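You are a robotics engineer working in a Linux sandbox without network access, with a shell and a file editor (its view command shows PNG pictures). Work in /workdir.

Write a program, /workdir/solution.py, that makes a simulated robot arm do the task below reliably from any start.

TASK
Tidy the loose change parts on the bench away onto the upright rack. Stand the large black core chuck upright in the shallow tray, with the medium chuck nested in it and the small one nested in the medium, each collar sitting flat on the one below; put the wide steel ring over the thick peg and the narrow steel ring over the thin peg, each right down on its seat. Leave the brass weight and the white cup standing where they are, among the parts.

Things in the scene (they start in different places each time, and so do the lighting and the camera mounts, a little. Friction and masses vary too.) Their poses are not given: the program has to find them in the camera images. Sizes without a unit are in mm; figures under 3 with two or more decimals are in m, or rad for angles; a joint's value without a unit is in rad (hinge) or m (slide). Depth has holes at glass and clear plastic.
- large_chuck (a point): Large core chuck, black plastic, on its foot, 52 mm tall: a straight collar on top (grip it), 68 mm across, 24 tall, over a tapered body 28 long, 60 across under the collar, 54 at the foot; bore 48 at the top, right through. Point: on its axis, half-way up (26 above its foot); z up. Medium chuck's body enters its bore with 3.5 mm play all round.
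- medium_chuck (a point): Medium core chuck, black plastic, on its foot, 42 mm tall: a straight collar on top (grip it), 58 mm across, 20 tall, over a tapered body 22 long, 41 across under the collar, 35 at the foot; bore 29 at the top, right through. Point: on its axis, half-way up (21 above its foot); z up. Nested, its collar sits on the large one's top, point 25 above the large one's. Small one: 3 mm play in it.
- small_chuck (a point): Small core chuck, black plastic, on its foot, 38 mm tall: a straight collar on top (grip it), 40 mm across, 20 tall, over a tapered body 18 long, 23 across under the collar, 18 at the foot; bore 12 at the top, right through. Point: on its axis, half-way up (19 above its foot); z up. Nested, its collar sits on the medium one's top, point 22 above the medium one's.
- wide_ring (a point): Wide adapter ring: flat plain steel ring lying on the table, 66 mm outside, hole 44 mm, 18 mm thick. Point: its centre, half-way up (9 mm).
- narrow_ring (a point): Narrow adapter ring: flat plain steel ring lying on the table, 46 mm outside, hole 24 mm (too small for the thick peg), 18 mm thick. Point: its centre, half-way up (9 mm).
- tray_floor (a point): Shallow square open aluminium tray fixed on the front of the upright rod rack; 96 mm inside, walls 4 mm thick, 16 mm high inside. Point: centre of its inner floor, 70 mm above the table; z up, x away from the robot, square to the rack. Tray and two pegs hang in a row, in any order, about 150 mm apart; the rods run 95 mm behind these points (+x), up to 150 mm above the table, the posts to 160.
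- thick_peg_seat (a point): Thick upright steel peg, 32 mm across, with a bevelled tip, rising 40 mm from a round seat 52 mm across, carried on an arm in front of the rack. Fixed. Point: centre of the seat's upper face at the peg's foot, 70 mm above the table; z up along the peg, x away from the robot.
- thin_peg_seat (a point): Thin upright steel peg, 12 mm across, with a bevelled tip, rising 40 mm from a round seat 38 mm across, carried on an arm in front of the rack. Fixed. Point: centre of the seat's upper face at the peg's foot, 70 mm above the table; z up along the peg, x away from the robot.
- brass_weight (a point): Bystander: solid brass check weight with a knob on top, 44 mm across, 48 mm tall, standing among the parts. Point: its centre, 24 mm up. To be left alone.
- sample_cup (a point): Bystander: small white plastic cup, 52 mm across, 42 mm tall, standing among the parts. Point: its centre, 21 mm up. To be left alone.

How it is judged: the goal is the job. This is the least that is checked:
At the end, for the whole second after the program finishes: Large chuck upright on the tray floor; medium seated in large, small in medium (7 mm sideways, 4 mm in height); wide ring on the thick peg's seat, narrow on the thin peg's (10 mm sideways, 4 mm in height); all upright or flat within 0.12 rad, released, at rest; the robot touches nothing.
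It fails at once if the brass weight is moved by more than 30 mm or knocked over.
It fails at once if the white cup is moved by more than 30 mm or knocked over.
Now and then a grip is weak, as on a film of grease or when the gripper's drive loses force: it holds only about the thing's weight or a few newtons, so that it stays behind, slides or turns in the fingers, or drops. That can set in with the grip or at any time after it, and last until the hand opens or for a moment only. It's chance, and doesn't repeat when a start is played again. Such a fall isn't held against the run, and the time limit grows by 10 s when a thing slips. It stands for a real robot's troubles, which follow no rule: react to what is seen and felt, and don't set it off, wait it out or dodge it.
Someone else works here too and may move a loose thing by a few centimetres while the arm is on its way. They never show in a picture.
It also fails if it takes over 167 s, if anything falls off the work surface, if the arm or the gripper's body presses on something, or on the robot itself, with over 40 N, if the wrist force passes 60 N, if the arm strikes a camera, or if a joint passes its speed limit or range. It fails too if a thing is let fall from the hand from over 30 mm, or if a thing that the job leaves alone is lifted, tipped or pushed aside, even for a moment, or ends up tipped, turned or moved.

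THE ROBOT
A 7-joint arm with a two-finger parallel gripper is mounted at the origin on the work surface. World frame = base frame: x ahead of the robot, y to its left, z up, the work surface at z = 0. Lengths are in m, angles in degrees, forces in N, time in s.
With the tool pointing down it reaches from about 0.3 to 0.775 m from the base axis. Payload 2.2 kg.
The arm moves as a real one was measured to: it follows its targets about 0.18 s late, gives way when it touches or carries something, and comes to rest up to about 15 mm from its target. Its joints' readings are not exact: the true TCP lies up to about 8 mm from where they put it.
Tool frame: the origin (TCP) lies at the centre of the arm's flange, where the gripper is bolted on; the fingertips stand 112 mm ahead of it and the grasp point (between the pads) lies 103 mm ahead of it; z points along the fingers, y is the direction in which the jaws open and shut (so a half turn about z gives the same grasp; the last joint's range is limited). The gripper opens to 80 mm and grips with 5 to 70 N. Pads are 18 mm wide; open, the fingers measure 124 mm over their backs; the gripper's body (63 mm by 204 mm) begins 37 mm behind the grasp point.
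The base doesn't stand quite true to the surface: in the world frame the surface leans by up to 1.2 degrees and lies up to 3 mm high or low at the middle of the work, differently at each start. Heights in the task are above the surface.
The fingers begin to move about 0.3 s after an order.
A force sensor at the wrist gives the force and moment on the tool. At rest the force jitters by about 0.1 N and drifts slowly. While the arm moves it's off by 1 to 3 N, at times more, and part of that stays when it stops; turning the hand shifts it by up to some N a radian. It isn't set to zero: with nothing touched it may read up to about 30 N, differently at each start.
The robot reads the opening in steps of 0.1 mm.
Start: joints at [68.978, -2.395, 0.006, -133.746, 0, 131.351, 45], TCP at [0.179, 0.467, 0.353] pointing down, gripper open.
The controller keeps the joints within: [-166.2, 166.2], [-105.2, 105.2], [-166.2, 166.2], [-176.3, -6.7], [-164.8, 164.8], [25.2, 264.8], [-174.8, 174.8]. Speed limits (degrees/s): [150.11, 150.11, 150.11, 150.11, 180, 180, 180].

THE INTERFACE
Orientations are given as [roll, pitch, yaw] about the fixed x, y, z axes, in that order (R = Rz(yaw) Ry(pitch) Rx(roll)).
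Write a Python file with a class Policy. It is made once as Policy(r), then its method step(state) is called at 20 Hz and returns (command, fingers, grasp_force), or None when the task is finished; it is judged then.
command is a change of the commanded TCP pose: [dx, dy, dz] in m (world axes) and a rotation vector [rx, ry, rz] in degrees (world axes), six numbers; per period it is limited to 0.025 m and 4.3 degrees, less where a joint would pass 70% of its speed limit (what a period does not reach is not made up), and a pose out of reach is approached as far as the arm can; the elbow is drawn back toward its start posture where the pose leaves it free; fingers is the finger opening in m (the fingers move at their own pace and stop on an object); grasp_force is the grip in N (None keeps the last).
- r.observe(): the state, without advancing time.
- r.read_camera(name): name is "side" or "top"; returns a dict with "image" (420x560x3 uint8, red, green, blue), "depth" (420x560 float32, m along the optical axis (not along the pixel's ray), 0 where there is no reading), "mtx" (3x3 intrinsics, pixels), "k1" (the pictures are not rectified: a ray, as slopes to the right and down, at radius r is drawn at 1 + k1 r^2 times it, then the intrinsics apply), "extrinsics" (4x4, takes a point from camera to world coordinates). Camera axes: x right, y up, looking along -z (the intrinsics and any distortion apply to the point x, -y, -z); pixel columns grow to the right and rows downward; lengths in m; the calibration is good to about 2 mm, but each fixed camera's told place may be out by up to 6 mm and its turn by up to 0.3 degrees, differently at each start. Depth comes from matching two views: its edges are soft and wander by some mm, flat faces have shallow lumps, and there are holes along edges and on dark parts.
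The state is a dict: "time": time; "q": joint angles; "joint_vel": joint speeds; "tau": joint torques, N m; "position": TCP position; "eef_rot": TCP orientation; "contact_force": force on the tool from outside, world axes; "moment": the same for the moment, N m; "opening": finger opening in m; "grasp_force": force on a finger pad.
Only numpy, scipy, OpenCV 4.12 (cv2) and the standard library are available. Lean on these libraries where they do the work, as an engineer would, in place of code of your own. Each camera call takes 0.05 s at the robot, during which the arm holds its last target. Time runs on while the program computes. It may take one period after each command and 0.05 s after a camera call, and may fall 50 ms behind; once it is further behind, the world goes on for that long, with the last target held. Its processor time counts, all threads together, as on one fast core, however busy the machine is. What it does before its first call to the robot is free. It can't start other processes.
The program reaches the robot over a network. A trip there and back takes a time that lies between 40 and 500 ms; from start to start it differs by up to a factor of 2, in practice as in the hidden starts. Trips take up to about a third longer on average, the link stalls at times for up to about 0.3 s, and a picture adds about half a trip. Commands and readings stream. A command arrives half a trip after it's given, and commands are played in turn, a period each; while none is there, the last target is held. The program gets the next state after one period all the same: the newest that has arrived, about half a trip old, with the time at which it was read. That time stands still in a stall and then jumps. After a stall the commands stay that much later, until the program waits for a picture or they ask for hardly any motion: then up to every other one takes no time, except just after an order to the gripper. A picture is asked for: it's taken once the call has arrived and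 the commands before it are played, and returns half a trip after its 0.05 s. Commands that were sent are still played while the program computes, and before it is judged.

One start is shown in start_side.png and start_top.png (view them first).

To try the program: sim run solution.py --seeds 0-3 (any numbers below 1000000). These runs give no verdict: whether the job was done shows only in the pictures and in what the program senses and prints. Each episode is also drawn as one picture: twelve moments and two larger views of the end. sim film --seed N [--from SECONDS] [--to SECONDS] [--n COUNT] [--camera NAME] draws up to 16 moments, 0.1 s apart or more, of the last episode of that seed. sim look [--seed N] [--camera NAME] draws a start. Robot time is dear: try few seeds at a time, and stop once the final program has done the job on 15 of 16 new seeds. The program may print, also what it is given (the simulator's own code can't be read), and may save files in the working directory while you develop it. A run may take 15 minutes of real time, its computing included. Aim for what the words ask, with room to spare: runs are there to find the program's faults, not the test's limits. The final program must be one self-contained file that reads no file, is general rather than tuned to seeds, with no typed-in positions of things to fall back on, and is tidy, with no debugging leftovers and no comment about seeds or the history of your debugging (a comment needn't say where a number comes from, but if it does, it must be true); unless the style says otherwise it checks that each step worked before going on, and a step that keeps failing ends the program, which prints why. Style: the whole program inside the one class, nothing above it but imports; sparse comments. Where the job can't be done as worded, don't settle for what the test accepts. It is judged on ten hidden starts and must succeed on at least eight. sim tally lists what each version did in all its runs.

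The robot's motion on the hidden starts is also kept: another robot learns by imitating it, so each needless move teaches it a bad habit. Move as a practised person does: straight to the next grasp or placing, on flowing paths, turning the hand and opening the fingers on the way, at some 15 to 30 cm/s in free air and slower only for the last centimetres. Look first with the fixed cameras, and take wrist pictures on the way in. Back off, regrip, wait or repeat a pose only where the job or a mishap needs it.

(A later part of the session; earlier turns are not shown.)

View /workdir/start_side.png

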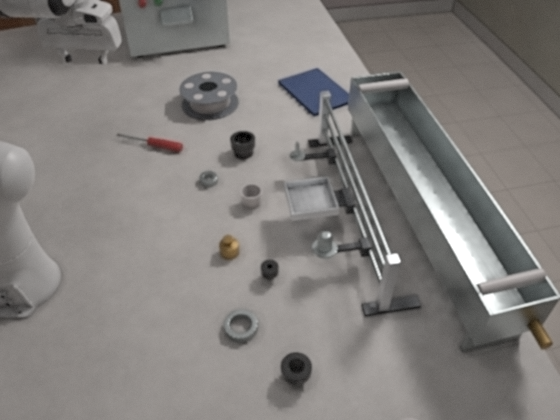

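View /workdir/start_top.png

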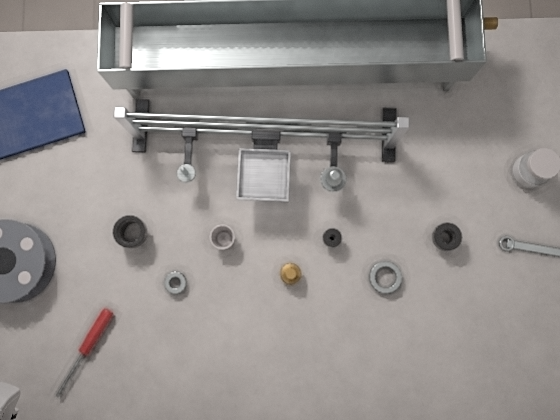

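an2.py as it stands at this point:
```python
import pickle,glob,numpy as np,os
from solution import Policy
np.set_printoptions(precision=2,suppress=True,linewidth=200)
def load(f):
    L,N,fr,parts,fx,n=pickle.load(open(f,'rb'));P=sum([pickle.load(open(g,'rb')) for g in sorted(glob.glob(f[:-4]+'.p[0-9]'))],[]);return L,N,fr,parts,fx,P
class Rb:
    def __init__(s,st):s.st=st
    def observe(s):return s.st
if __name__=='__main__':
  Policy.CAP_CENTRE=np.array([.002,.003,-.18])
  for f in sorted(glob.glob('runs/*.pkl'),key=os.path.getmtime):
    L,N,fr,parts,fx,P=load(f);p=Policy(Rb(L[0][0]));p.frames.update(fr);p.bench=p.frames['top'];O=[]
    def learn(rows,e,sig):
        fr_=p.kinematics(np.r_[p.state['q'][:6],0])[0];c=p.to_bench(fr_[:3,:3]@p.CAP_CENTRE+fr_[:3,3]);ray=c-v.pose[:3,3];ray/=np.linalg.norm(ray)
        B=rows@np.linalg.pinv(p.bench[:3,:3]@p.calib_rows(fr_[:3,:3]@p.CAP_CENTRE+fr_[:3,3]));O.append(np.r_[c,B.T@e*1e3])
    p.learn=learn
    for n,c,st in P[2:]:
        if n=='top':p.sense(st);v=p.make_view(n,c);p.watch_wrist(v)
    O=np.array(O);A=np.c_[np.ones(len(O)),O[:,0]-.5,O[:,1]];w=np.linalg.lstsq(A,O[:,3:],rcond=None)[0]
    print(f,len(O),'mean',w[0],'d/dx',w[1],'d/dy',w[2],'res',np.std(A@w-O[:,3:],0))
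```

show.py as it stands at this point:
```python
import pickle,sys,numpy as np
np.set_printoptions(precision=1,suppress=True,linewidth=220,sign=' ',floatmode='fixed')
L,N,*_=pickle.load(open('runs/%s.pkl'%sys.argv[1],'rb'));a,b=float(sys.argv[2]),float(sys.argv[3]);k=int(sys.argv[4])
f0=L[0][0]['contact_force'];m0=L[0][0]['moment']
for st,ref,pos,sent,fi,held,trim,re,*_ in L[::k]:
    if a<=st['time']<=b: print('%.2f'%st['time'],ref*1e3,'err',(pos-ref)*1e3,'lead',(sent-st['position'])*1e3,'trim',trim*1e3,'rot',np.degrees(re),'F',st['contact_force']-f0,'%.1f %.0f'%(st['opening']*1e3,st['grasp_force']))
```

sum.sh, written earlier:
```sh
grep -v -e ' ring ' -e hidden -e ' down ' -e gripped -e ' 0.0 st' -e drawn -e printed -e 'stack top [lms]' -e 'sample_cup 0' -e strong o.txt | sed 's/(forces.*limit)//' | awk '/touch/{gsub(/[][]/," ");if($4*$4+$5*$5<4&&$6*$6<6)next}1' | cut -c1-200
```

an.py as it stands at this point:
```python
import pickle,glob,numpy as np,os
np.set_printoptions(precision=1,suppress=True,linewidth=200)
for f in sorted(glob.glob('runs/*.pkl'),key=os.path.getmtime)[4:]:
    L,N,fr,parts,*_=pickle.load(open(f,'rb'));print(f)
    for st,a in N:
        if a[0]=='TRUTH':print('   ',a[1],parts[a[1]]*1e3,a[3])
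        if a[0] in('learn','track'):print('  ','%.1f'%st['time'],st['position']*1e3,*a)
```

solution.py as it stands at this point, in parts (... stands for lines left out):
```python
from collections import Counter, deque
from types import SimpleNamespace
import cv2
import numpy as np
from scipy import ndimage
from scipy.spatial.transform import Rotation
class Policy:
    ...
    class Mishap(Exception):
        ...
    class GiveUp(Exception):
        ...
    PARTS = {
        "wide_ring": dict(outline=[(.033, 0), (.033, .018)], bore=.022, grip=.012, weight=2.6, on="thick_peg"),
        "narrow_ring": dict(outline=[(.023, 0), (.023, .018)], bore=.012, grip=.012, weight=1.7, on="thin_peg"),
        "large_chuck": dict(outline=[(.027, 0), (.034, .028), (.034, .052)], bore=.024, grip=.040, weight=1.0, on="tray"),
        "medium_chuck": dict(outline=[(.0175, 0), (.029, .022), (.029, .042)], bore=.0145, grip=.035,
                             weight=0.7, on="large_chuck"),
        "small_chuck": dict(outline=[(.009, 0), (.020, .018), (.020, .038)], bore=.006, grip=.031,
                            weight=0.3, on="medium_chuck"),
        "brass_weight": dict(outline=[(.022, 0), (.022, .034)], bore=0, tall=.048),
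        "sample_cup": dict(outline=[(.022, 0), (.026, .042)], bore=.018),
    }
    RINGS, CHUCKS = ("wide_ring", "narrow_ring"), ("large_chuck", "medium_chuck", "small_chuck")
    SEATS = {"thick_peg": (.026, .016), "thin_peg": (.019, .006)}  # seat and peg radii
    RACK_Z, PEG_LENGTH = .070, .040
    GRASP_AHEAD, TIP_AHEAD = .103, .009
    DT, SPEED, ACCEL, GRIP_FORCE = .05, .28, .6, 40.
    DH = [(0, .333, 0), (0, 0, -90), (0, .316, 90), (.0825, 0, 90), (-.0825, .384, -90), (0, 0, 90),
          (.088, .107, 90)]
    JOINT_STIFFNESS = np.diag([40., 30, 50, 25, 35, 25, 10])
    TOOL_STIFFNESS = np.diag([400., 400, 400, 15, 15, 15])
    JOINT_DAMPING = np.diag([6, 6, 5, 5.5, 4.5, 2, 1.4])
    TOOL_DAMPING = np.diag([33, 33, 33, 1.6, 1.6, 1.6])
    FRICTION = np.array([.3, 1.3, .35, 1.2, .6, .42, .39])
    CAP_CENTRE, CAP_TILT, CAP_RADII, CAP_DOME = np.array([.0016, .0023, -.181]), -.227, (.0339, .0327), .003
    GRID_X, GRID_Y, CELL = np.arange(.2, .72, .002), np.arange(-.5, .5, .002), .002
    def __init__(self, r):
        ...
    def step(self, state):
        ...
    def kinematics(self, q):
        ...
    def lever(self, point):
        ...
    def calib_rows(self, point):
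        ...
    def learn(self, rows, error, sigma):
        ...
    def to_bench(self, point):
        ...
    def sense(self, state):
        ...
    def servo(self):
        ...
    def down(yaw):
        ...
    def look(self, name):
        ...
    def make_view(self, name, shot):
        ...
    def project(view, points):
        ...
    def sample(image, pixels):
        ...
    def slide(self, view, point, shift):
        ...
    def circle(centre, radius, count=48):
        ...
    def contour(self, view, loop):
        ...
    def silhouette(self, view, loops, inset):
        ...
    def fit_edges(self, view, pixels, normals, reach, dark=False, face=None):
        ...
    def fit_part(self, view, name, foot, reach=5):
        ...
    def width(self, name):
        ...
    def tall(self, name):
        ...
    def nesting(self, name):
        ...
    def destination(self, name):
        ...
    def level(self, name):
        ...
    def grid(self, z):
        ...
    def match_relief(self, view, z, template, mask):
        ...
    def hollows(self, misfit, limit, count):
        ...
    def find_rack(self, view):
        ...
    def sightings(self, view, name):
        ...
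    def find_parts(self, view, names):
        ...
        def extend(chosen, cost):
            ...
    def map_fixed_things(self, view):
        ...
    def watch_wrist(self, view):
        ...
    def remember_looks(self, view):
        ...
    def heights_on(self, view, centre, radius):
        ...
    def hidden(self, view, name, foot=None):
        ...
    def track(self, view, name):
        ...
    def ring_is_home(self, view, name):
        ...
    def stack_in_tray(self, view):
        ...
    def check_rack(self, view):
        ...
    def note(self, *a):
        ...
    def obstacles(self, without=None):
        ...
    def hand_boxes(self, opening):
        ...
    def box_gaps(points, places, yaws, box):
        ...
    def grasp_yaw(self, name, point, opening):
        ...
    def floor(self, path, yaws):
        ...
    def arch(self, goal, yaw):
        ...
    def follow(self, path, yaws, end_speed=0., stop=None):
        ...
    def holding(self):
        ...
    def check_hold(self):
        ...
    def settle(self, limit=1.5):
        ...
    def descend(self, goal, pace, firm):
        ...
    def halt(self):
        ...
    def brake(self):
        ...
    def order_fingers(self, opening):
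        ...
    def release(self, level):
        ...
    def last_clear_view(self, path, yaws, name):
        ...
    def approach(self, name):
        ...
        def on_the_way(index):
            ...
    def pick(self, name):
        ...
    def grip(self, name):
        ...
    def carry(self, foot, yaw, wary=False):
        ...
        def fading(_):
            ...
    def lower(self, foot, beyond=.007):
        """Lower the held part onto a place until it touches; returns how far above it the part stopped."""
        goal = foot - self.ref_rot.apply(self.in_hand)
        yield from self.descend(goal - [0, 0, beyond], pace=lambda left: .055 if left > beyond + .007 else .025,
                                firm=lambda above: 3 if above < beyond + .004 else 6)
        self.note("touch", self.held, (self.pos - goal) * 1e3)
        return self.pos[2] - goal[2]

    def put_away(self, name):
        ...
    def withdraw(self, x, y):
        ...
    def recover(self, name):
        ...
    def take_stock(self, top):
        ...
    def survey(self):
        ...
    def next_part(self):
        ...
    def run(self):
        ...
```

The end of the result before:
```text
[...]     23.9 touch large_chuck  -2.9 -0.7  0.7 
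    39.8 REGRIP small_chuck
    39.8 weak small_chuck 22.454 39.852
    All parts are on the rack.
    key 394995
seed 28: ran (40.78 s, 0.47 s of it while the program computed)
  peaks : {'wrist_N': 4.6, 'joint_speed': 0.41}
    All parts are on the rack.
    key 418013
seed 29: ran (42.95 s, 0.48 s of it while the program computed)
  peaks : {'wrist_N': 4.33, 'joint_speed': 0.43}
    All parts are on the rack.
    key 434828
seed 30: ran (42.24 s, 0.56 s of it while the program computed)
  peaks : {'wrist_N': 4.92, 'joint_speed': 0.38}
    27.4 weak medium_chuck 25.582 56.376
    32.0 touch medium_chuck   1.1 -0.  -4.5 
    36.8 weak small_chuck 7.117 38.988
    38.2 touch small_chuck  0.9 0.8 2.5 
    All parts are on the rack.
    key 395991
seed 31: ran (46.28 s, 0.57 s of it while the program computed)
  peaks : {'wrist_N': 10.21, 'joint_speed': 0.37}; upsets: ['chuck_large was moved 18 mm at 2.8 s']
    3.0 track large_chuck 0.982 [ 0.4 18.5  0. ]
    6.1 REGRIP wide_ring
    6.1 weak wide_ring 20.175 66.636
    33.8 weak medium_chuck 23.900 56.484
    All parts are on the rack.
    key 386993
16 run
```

```bash
cd /workdir; cat > fin.py <<'E'
from an2 import *
import cv2
r=[]
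for f in sorted(glob.glob('runs/*.pkl'),key=os.path.getmtime):
    L,N,fr,parts,fx,P=load(f);p=Policy(Rb(L[0][0]));p.frames.update(fr);p.bench=p.frames['top']
    v=p.make_view('top',P[-1][1]);c=np.round(p.project(v,np.mean(list(fx.values()),0)+[0,0,.03]))
    t=cv2.resize(cv2.getRectSubPix(v.image[...,::-1].copy(),(215,71),tuple(c)),None,fx=3,fy=3,interpolation=cv2.INTER_CUBIC);t=(t*1.4).clip(0,255).astype('u1');cv2.putText(t,f[5:11],(5,20),0,.6,(0,0,255),2);r.append(t)
    F=np.array([l[0]['contact_force'] for l in L]);T=[l[0]['time'] for l in L]
    from scipy.ndimage import median_filter
    d=F-median_filter(F,(41,1));n=np.linalg.norm(d,axis=1);i=n.argmax()
    print(f,'%.1f'%T[i],d[i],L[i][5],L[i][2]*1e3,[(a[0],a[1]) for st,a in N if abs(st['time']-T[i])<.6 and a[0] in('touch','down','gripped','MISHAP')])
r+=[r[0]*0]*2
cv2.imwrite('a.png',np.vstack([np.hstack(r[i:i+3]) for i in range(0,len(r)-2,3)]))
E
python3 fin.py
```

View /workdir/a.png

```text
runs/432462.pkl 31.0 [-1.34  0.29  4.39] None [ 662.56 -151.95  134.06] [('touch', 'medium_chuck')]
runs/414531.pkl 33.2 [-1.38  0.67  4.69] None [637.63 168.98 134.64] [('touch', 'medium_chuck')]
runs/419495.pkl 6.2 [-1.9   2.85  6.73] None [ 528.35 -106.22   12.66] [('down', 'wide_ring'), ('gripped', 'wide_ring')]
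runs/400012.pkl 22.6 [-2.95 -0.47 10.41] None [454.54 225.11  57.15] [('down', 'large_chuck'), ('MISHAP', 'the fingers met something over the large_chuck')]
runs/417555.pkl 23.6 [-3.34  2.03 11.47] None [ 646.59 -176.77  110.25] [('touch', 'large_chuck')]
runs/413881.pkl 30.2 [-1.58 -0.27  3.98] None [664.48  10.04 134.85] [('touch', 'medium_chuck')]
runs/414124.pkl 23.5 [-4.99 -0.79 15.33] None [637.2  107.61 109.05] [('touch', 'large_chuck')]
runs/453420.pkl 8.4 [-7.11 -7.95 12.32] None [447.77 241.43   9.88] [('down', 'narrow_ring'), ('gripped', 'narrow_ring')]
runs/406603.pkl 11.4 [-2.51 -0.48  8.56] None [646.91 139.02  82.01] [('touch', 'narrow_ring')]
runs/426322.pkl 39.6 [-0.59 -0.41  5.37] None [659.11 177.87 155.08] [('touch', 'small_chuck')]
runs/440448.pkl 8.1 [-3.13 -3.98  6.3 ] None [519.43  98.62  10.31] [('down', 'narrow_ring'), ('gripped', 'narrow_ring')]
runs/394995.pkl 35.4 [-1.45 -0.34  4.77] None [641.08 166.9  135.88] [('touch', 'medium_chuck')]
runs/418013.pkl 22.3 [-1.8   1.57  7.02] None [ 630.23 -149.84  109.46] [('touch', 'large_chuck')]
runs/434828.pkl 24.6 [-3.18  0.49 12.73] None [646.6   12.34 108.67] [('touch', 'large_chuck')]
runs/395991.pkl 38.2 [-1.89 -0.33  6.13] None [640.37 -12.12 157.4 ] [('touch', 'small_chuck')]
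runs/386993.pkl 9.9 [-4.81 -2.94  6.57] None [543.33 104.66  10.14] [('gripped', 'wide_ring')]
```

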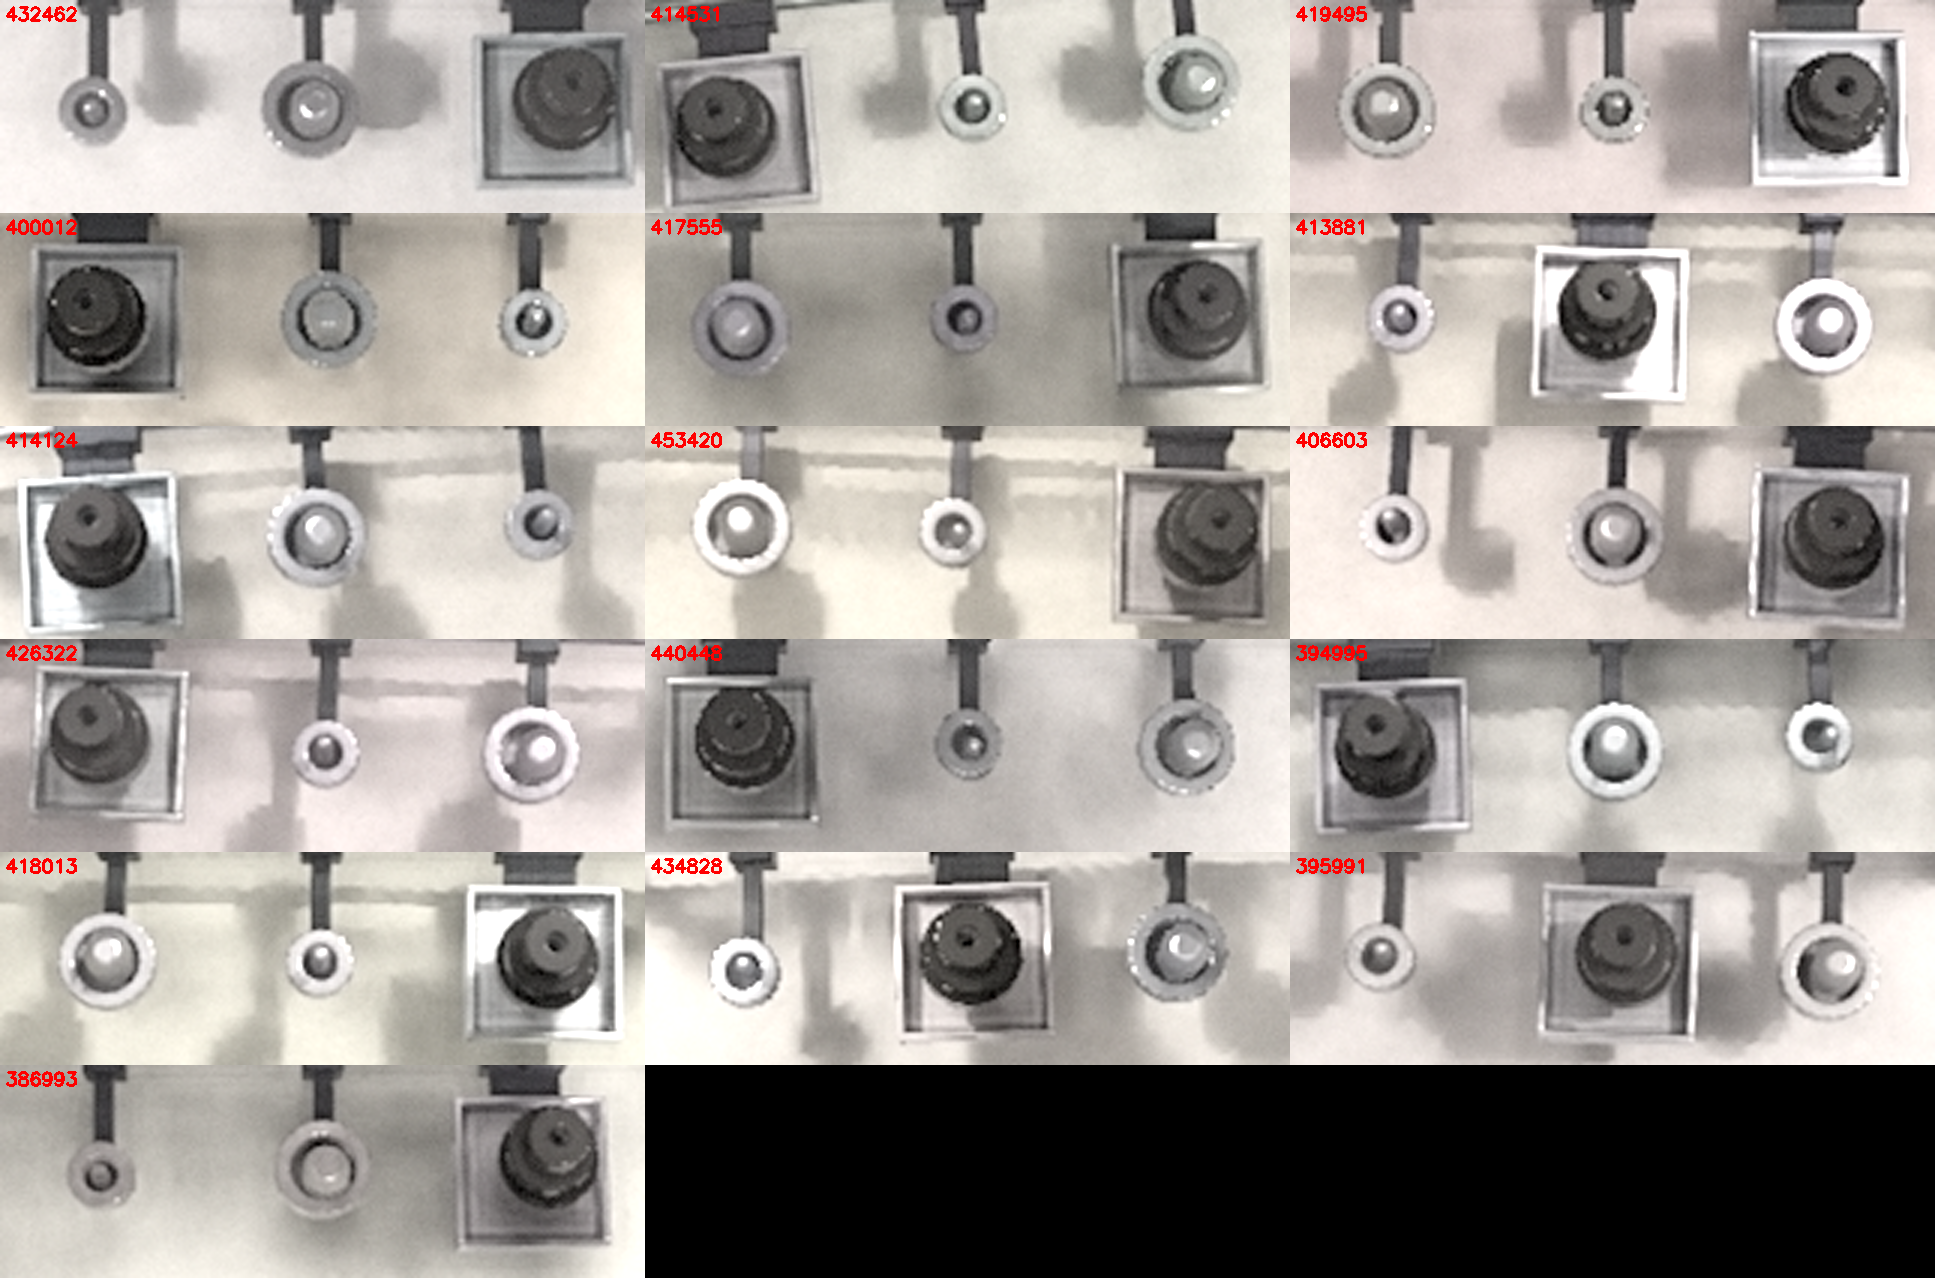

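```bash
cd /workdir; sed -i 's/grip=.012,/grip=.013,/g; s/left > beyond + .007/left > beyond + .01/' solution.py; cat > exp3.py <<'E'
Dev = Policy
class Policy(Dev):
    dropped = False
    def next_part(s):
        if not hasattr(s, 'victim'):
            k = int(abs(s.P[0][1]['extrinsics'][0, 3] * 1e6)); s.victim = VICT[k % len(VICT)]; s.h = [.06, .09, .12][k // 7 % 3]; print('victim', s.victim, s.h)
            s.PARTS[s.victim]['on'] = s.PARTS[s.victim]['on'] if 'ring' in s.victim else 'tray'
        if s.victim in s.done: raise s.GiveUp('victim done')
        return s.victim
    def step(s, st):
        out = super().step(st)
        if out is not None and s.held and not s.dropped and s.ref_pos[2] > s.h:
            s.dropped = True; s.fingers = .08; s.note('DROP')
        return out
VICT = ['small_chuck', 'medium_chuck', 'large_chuck', 'wide_ring', 'narrow_ring']
E
rm runs/*; sed -i 's/s.h = \[.06, .09, .12\]/s.h = [.02, .04, .06]/' exp3.py;  cat solution.py tail.py exp3.py > dev.py; sim run dev.py --seeds 0-3 > o.txt; bash sum.sh
```

```text
seed 0: ran (16.99 s, 0.97 s of it while the program computed)
  peaks : {'wrist_N': 4.24, 'joint_speed': 0.39}
    victim wide_ring 0.06
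    5.8 DROP
    6.3 weak wide_ring 3.297 64.584
    6.4 MISHAP the wide_ring slipped from the fingers
    8.6 stack top None 81.030
    8.6 stock [] [('wide_ring', array([ 54.1, -79. ,   0. ])), ('brass_weight', array([ 3.3, -4.6,  0. ])), ('sample_cup', array([-2.9,  3.1,  0. ]))]
    Stopped: victim done
    key 417773
seed 1: ran (19.43 s, 0.86 s of it while the program computed)
  peaks : {'wrist_N': 4.56, 'joint_speed': 0.32}
    victim wide_ring 0.04
    7.5 DROP
    8.0 weak wide_ring 18.433 64.368
    8.1 MISHAP the wide_ring slipped from the fingers
    10.1 stack top None 77.991
    10.1 stock [] [('wide_ring', array([30.1, 56.1,  0. ])), ('sample_cup', array([-2. , -0.5,  0. ]))]
    Stopped: victim done
    key 420223
seed 2: ran (17.58 s, 0.86 s of it while the program computed)
  peaks : {'wrist_N': 4.06, 'joint_speed': 0.36}; upsets: ['chuck_large was moved 19 mm at 2.8 s']
    victim narrow_ring 0.02
    7.0 DROP
    7.4 weak narrow_ring 1.001 46.764
    7.5 MISHAP the narrow_ring slipped from the fingers
    9.5 stack top None 79.447
    9.5 stock [] [('narrow_ring', array([22.4, -3. ,  0. ])), ('large_chuck', array([16.8, -8.9,  0. ]))]
    Stopped: victim done
    key 406939
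seed 3: ran (19.42 s, 0.93 s of it while the program computed)
  peaks : {'wrist_N': 3.81, 'joint_speed': 0.3}; upsets: ['chuck_large was moved 25 mm at 1.9 s']
    victim large_chuck 0.04
    2.6 track large_chuck 0.961 [-13.2  20.6   0. ]
    5.5 DROP
    5.9 REGRIP large_chuck
    5.9 weak large_chuck 0.000 70.200
    6.1 MISHAP the large_chuck slipped from the fingers
    7.9 stack top None 79.473
    7.9 stock [] [('large_chuck', array([17.5, 11.3,  0. ]))]
    11.2 REGRIP large_chuck
    11.2 weak large_chuck 10.958 65.988
    Stopped: victim done
    key 399847
4 run
```

```bash
cd /workdir; sed -i "s/s.h = \[.02, .04, .06\]/s.h = [.05, .07, .09]/; s/^VICT.*/VICT = ['small_chuck', 'medium_chuck', 'small_chuck', 'medium_chuck', 'large_chuck']/" exp3.py; rm runs/*;  cat solution.py tail.py exp3.py > dev.py; sim run dev.py --seeds 0-7 > o.txt; bash sum.sh; cat > last.py <<'E'
from an2 import *
import cv2
r=[]
for f in sorted(glob.glob('runs/*.pkl'),key=os.path.getmtime):
    P=load(f)[-1];t=[c for n,c,s in P if n=='top'][-1]['image'][70:350,40:520,::-1].copy();cv2.putText(t,f[5:11],(5,20),0,.6,(0,0,255),2);r.append(t)
r+=[r[0]*0]*2
cv2.imwrite('a.png',np.vstack([np.hstack(r[i:i+3]) for i in range(0,len(r)-2,3)]))
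E
python3 last.py
```

View /workdir/a.png

```text
seed 0: ran (32.22 s, 2.27 s of it while the program computed)
  peaks : {'wrist_N': 2.15, 'joint_speed': 0.39}
    victim medium_chuck 0.09
    6.4 DROP
    6.8 weak medium_chuck 2.082 58.212
    6.9 MISHAP the medium_chuck slipped from the fingers
    9.1 stack top None 80.681
    9.1 stock [] [('medium_chuck', array([-18. , -19.4,   0. ])), ('sample_cup', array([-3.1,  4.3,  0. ]))]
    12.6 MISHAP the fingers missed the medium_chuck
    14.6 stack top None 78.826
    14.6 stock [] [('medium_chuck', array([ 8.6, -0.5,  0. ])), ('brass_weight', array([ 4.2, -5.1,  0. ]))]
    18.1 MISHAP the fingers missed the medium_chuck
    20.4 stack top None 80.665
    20.4 stock [] [('medium_chuck', array([6.2, 4.2, 0. ]))]
    24.4 MISHAP the fingers missed the medium_chuck
    26.6 stack top None 78.521
    26.6 stock [] [('medium_chuck', array([ 8.7, -1.5,  0. ]))]
    30.7 MISHAP the fingers missed the medium_chuck
    Stopped: the fingers missed the medium_chuck, after repeated tries
    key 417773
seed 1: stopped at 14.03 s: the arm or the gripper's body pressed on something with over 40 N (14.03 s, 1.41 s of it while the program computed)
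  peaks : {'wrist_N': 3.89, 'joint_speed': 0.66}
    victim medium_chuck 0.07
    7.2 DROP
    7.7 weak medium_chuck 8.705 58.644
    7.8 MISHAP the medium_chuck slipped from the fingers
    10.0 stack top None 79.422
    10.0 stock [] [('small_chuck', array([30.4, 96.1,  0. ])), ('sample_cup', array([-2. , -0.3,  0. ]))]
    12.1 stack top None 81.481
    12.1 stock [] []
seed 2: ran (17.57 s, 1.48 s of it while the program computed)
  peaks : {'wrist_N': 2.73, 'joint_speed': 0.65}; upsets: ['chuck_large was moved 19 mm at 2.8 s']
    victim large_chuck 0.05
    3.0 track large_chuck 0.992 [16.8 -9.1  0. ]
    6.4 DROP
    6.8 REGRIP large_chuck
    6.8 weak large_chuck 0.187 69.444
    7.1 MISHAP the large_chuck slipped from the fingers
    8.8 stack top None 80.079
    8.8 stock [] []
    11.3 stack top None 79.686
    11.3 stock [] [('brass_weight', array([-2.3, -1.9,  0. ]))]
    15.9 stack top None 78.909
    15.9 stock [] [('brass_weight', array([2.4, 2. , 0. ]))]
    Stopped: not to be found standing on the bench: large_chuck
    key 406939
seed 3: ran (15.31 s, 1.5 s of it while the program computed)
  peaks : {'wrist_N': 1.88, 'joint_speed': 0.35}
    victim small_chuck 0.07
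    5.5 MISHAP the wrist was not seen
    7.2 stack top None 79.393
    7.2 stock [] []
    10.8 DROP
    11.3 weak small_chuck 0.000 40.932
    11.4 MISHAP the small_chuck slipped from the fingers
    13.5 stack top None 79.865
    13.5 stock [] [('small_chuck', array([ 60. , 200.1,   0. ]))]
    Stopped: no room to grip the small_chuck
    key 399847
seed 4: ran (11.56 s, 0.98 s of it while the program computed)
  peaks : {'wrist_N': 1.91, 'joint_speed': 0.37}
    victim small_chuck 0.09
    6.9 DROP
    7.4 weak small_chuck 0.000 41.040
    7.4 MISHAP the small_chuck slipped from the fingers
    9.8 stack top None 77.762
    9.8 stock [] [('small_chuck', array([206.5, -98.6,   0. ])), ('sample_cup', array([ 0.8, -7.6,  0. ]))]
    Stopped: no room to grip the small_chuck
    key 415417
seed 5: ran (31.63 s, 2.09 s of it while the program computed)
  peaks : {'wrist_N': 1.94, 'joint_speed': 0.41}
    victim medium_chuck 0.09
    6.5 DROP
    7.0 weak medium_chuck 0.725 57.456
    7.0 MISHAP the medium_chuck slipped from the fingers
    9.2 stack top None 79.272
    9.2 stock [] [('medium_chuck', array([  45.6, -198.9,    0. ])), ('small_chuck', array([-8.8, -8.3,  0. ]))]
    12.9 MISHAP the fingers missed the medium_chuck
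    15.0 stack top None 77.184
    15.0 stock [] [('medium_chuck', array([6.3, 6.3, 0. ]))]
    18.5 MISHAP the fingers missed the medium_chuck
    20.6 stack top None 77.891
    20.6 stock [] [('medium_chuck', array([8.7, 2.8, 0. ]))]
    24.2 MISHAP the fingers missed the medium_chuck
    26.3 stack top None 76.063
    26.3 stock [] [('medium_chuck', array([ 8.1, -2.3,  0. ]))]
    30.3 MISHAP the fingers missed the medium_chuck
    Stopped: the fingers missed the medium_chuck, after repeated tries
    key 410253
seed 6: ran (36.16 s, 2.22 s of it while the program computed)
  peaks : {'wrist_N': 2.57, 'joint_speed': 0.34}
    victim large_chuck 0.05
    6.3 DROP
    6.7 REGRIP large_chuck
    6.7 weak large_chuck 0.069 68.796
    7.0 MISHAP the large_chuck slipped from the fingers
    8.8 stack top None 79.217
    8.8 stock [] [('large_chuck', array([ 63.7, 104.3,   0. ]))]
    12.7 MISHAP the fingers missed the large_chuck
    14.6 stack top None 76.658
    14.6 stock [] [('large_chuck', array([ 1.1, -9.6,  0. ]))]
    17.7 MISHAP the fingers missed the large_chuck
    19.6 stack top None 77.173
    19.6 stock [] [('large_chuck', array([ 2.2, -1.5,  0. ])), ('sample_cup', array([  -5.9, -448.1,    0. ]))]
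    22.2 stack top None 78.241
    22.2 stock [] [('sample_cup', array([  5. , 451.8,   0. ]))]
    26.2 MISHAP the fingers missed the large_chuck
    28.3 stack top None 77.337
    28.3 stock [] [('large_chuck', array([1.6, 2. , 0. ])), ('sample_cup', array([  -5. , -451.8,    0. ]))]
    30.8 stack top None 76.537
    30.8 stock [] [('sample_cup', array([  5. , 451.7,   0. ]))]
    34.8 MISHAP the fingers missed the large_chuck
    Stopped: the fingers missed the large_chuck, after repeated tries
    key 454419
seed 7: stopped at 14.53 s: the arm or the gripper's body pressed on something with over 40 N (14.53 s, 1.02 s of it while the program computed)
  peaks : {'wrist_N': 7.9, 'joint_speed': 0.66}
    victim large_chuck 0.09
    7.2 DROP
    7.7 weak large_chuck 0.000 70.308
    7.8 MISHAP the large_chuck slipped from the fingers
    10.3 stack top None 78.571
    10.3 stock [] []
    12.7 stack top None 79.090
    12.7 stock [] []
8 run
```

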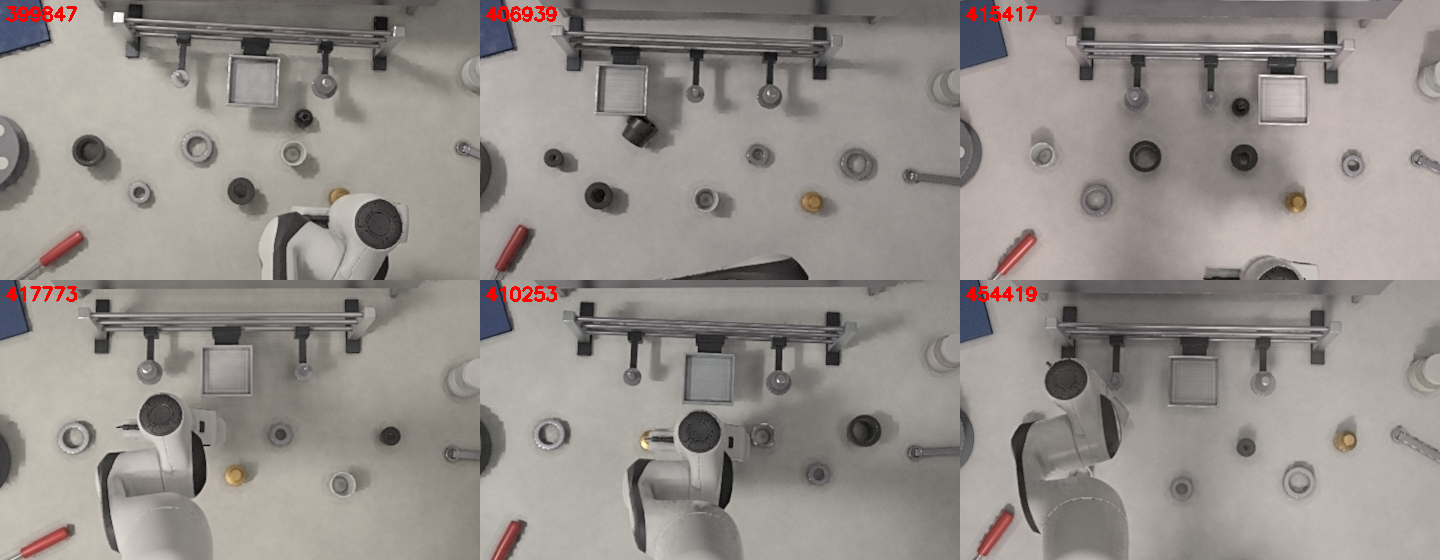

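```bash
cd /workdir; cp solution.py v1.py; cat > an7.py <<'E'
from an2 import *
L,N,fr,parts,fx,P=load('runs/399847.pkl');p=Policy(Rb(L[0][0]));p.frames.update(fr);p.bench=p.frames['top']
n,c,st=[x for x in P if x[0]=='top'][1];p.sense(st);v=p.make_view(n,c);f=p.kinematics(np.r_[st['q'][:6],0])[0];print(st['time'],p.speed,p.pos,p.project(v,p.to_bench(f[:3,:3]@p.CAP_CENTRE+f[:3,3])))
E
python3 an7.py; python3 show.py 399847 4.3 5.6 1 | cut -c1-60;  mkdir drop; cp runs/* drop; sed -n '/def obstacles/,/def settle/p' solution.py
```

```text
5.45 0.015128661630800436 [ 0.54 -0.32  0.07] [495.3  199.07]
4.33 [ 516.7 -280.2   96.8] err [-16.2  30.5  10.8] lead [ 3
4.38 [ 520.3 -288.2   94.1] err [-16.1  32.7  11.3] lead [ 2
4.42 [ 523.5 -295.4   91.5] err [-15.9  34.4  12.2] lead [ 2
4.47 [ 526.3 -301.8   88.9] err [-14.9  33.2  12.8] lead [ 2
4.53 [ 528.7 -307.3   86.5] err [-13.2  29.4  12.7] lead [ 2
4.57 [ 530.7 -311.8   84.0] err [-12.6  27.2  13.2] lead [ 2
4.62 [ 532.4 -315.4   81.7] err [-11.4  23.0  13.0] lead [ 2
4.67 [ 533.5 -318.1   79.5] err [-9.8 17.4 12.1] lead [ 17.4
4.72 [ 534.1 -319.4   77.3] err [-8.7 13.6 12.0] lead [ 14.9
4.78 [ 534.4 -320.0   76.0] err [-6.9  8.2 10.0] lead [ 12.2
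4.82 [ 534.4 -320.0   76.0] err [-5.6  4.8  7.7] lead [ 10.1
4.88 [ 534.4 -320.0   76.0] err [-4.1  1.4  4.4] lead [ 8.3 
4.92 [ 534.4 -320.0   76.0] err [-3.3 -0.1  1.8] lead [ 7.3 
4.97 [ 534.4 -320.0   76.0] err [-2.7 -0.5 -0.4] lead [ 6.5 
5.02 [ 534.4 -320.0   76.0] err [-2.3 -0.3 -1.7] lead [ 4.6 
5.07 [ 534.4 -320.0   76.0] err [-2.0  0.2 -2.3] lead [ 2.5 
5.12 [ 534.4 -320.0   76.0] err [-1.4  0.6 -2.5] lead [ 0.6 
5.17 [ 534.4 -320.0   76.0] err [-0.8  1.0 -2.6] lead [-1.2 
5.22 [ 534.4 -320.0   76.0] err [-0.2  1.2 -2.8] lead [-2.4 
5.28 [ 534.4 -320.0   76.0] err [ 0.3  1.5 -3.0] lead [-3.2 
5.33 [ 533.2 -319.8   76.9] err [ 2.1  1.1 -2.7] lead [-8.1 
5.51 [ 530.8 -319.5   78.6] err [ 4.6  0.3 -3.7] lead [-13.9
5.55 [ 527.2 -319.0   81.3] err [ 8.3 -0.4 -5.8] lead [-20.1
5.60 [ 522.3 -318.3   84.7] err [13.2 -1.4 -8.8] lead [-27.4
    def obstacles(self, without=None):
        points = [self.fixed_things]
        for name, foot in self.parts.items():
            if name != without:
                for share in (1, .5):
                    points.append(self.circle(foot + [0, 0, self.tall(name)], share * self.width(name) / 2, 20))
        return np.vstack(points)

    def hand_boxes(self, opening):
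        """Half length, half width, rounding and underside of the hand's pieces about the grasp point."""
        boxes = [(.011, opening / 2 + .022, 0, -self.TIP_AHEAD), (.032, .102, 0, .037)]
        if self.held:
            boxes.append((0, 0, self.width(self.held) / 2, -self.PARTS[self.held]["grip"]))
        return boxes

    @staticmethod
    def box_gaps(points, places, yaws, box):
        x, y = np.moveaxis(points[None, :, :2] - places[:, None, :2], 2, 0)
        c, s = np.cos(yaws)[:, None], np.sin(yaws)[:, None]
        return np.hypot(np.maximum(abs(c * x + s * y) - box[0], 0),
                        np.maximum(abs(c * y - s * x) - box[1], 0)) - box[2]

    def grasp_yaw(self, name, point, opening):
        points = self.obstacles(without=name)
        points = points[np.linalg.norm(points[:, :2] - point[:2], axis=1) < .15]
        turns = np.radians(np.arange(-80, 91, 10))
        room = np.full(len(turns), .015)
        for box in self.hand_boxes(opening):
            high = points[points[:, 2] > point[2] + box[3] - .008]
            gaps = self.box_gaps(high, np.tile(point, (len(turns), 1)), self.rack_yaw + turns, box)
            room = np.minimum(room, gaps.min(1, initial=1))
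        best = np.argmax(room - .003 * abs(turns))
        if room[best] < .002:
            raise self.GiveUp(f"no room to grip the {name}")
        return self.rack_yaw + turns[best]

    def floor(self, path, yaws):
        """Lowest height of the grasp point at which the hand clears everything, along a path."""
        points = self.obstacles(without=self.held)
        low, high = path[:, :2].min(0) - .13, path[:, :2].max(0) + .13
        points = points[np.all((points[:, :2] > low) & (points[:, :2] < high), 1)]
        floor = np.zeros(len(path))
        for box in self.hand_boxes(max(self.fingers, self.state["opening"])):
            under = self.box_gaps(points, path, yaws, box) < .014
            floor = np.maximum(floor, np.where(under, points[:, 2], 0).max(1, initial=0) - box[3])
        return floor

    def arch(self, goal, yaw):
        """Lowest smooth path that rises from here, clears everything and comes straight down on the goal."""
        start = self.ref_pos
        t = np.linspace(0, 1, 41)
        share = t * t * (3 - 2 * t)
        path = start + share[:, None] * (goal - start)
        yaws = self.ref_yaw + share * (yaw - self.ref_yaw)
        floor = self.floor(path, yaws)
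        first = max(start[2], floor[0] + (.025 if self.held else .008))
        last = max(goal[2], floor[-1] + .02)
        floor += .008 + .014 * np.sin(np.pi * t)
        span = np.linalg.norm((goal - start)[:2])
        rise, fall = (g.ravel()[:, None] for g in np.meshgrid(*[np.arange(0, .26, .01)] * 2))
        heights = ((1 - t) ** 3 * first + 3 * t * (1 - t) ** 2 * (first + rise)
                   + 3 * t * t * (1 - t) * (last + fall) + t ** 3 * last)
        length = np.hypot(np.diff(heights), span * np.diff(share)).sum(1)
        blunt = (fall[:, 0] < min(.04, span / 2)) | (rise[:, 0] < min(.04, span / 2) * (first > start[2]))
        path[:, 2] = heights[np.argmin(length + blunt + 100 * np.maximum(floor - heights, 0).max(1))]
        return np.vstack([start, path]), np.r_[self.ref_yaw, yaws]

    def follow(self, path, yaws, end_speed=0., stop=None):
        """Run along a path at a smooth pace; stop(index) may cut it short."""
        steps = np.diff(path, axis=0)
        chords = np.hypot(np.linalg.norm(steps, axis=1), .22 * np.diff(yaws)) + 1e-9
        along = np.r_[0, np.cumsum(chords)]
        bend = 2 * np.linalg.norm(np.diff(steps / chords[:, None], axis=0), axis=1) / (chords[1:] + chords[:-1])
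        limits = np.r_[self.SPEED, np.clip(np.sqrt(2 * self.ACCEL / (bend + 1e-9)), .08, self.SPEED), end_speed]
        covered, speed = 0., self.ref_speed
        self.trimming = np.zeros(3)
        while covered < along[-1]:
            ahead = along > covered
            braking = np.sqrt(limits[ahead] ** 2 + 1.2 * self.ACCEL * (along[ahead] - covered)).min()
            speed = max(min(speed + self.ACCEL * self.DT, self.SPEED, braking), .02)
            covered = min(covered + speed * self.DT, along[-1])
            self.ref_pos = np.array([np.interp(covered, along, axis) for axis in path.T])
            self.ref_yaw = np.interp(covered, along, yaws)
            self.ref_rot = self.down(self.ref_yaw)
            self.ref_speed = speed
            yield
            self.check_hold()
            index = np.searchsorted(along, covered)
            if stop and stop(index):
                return index
        self.ref_speed = end_speed
        return None

    def holding(self):
        return abs(self.state["opening"] - self.width(self.held) + .001) < .0035

    def check_hold(self):
        if self.held and not self.holding():
            raise self.Mishap(f"the {self.held} slipped from the fingers")

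    def settle(self, limit=1.5):
```

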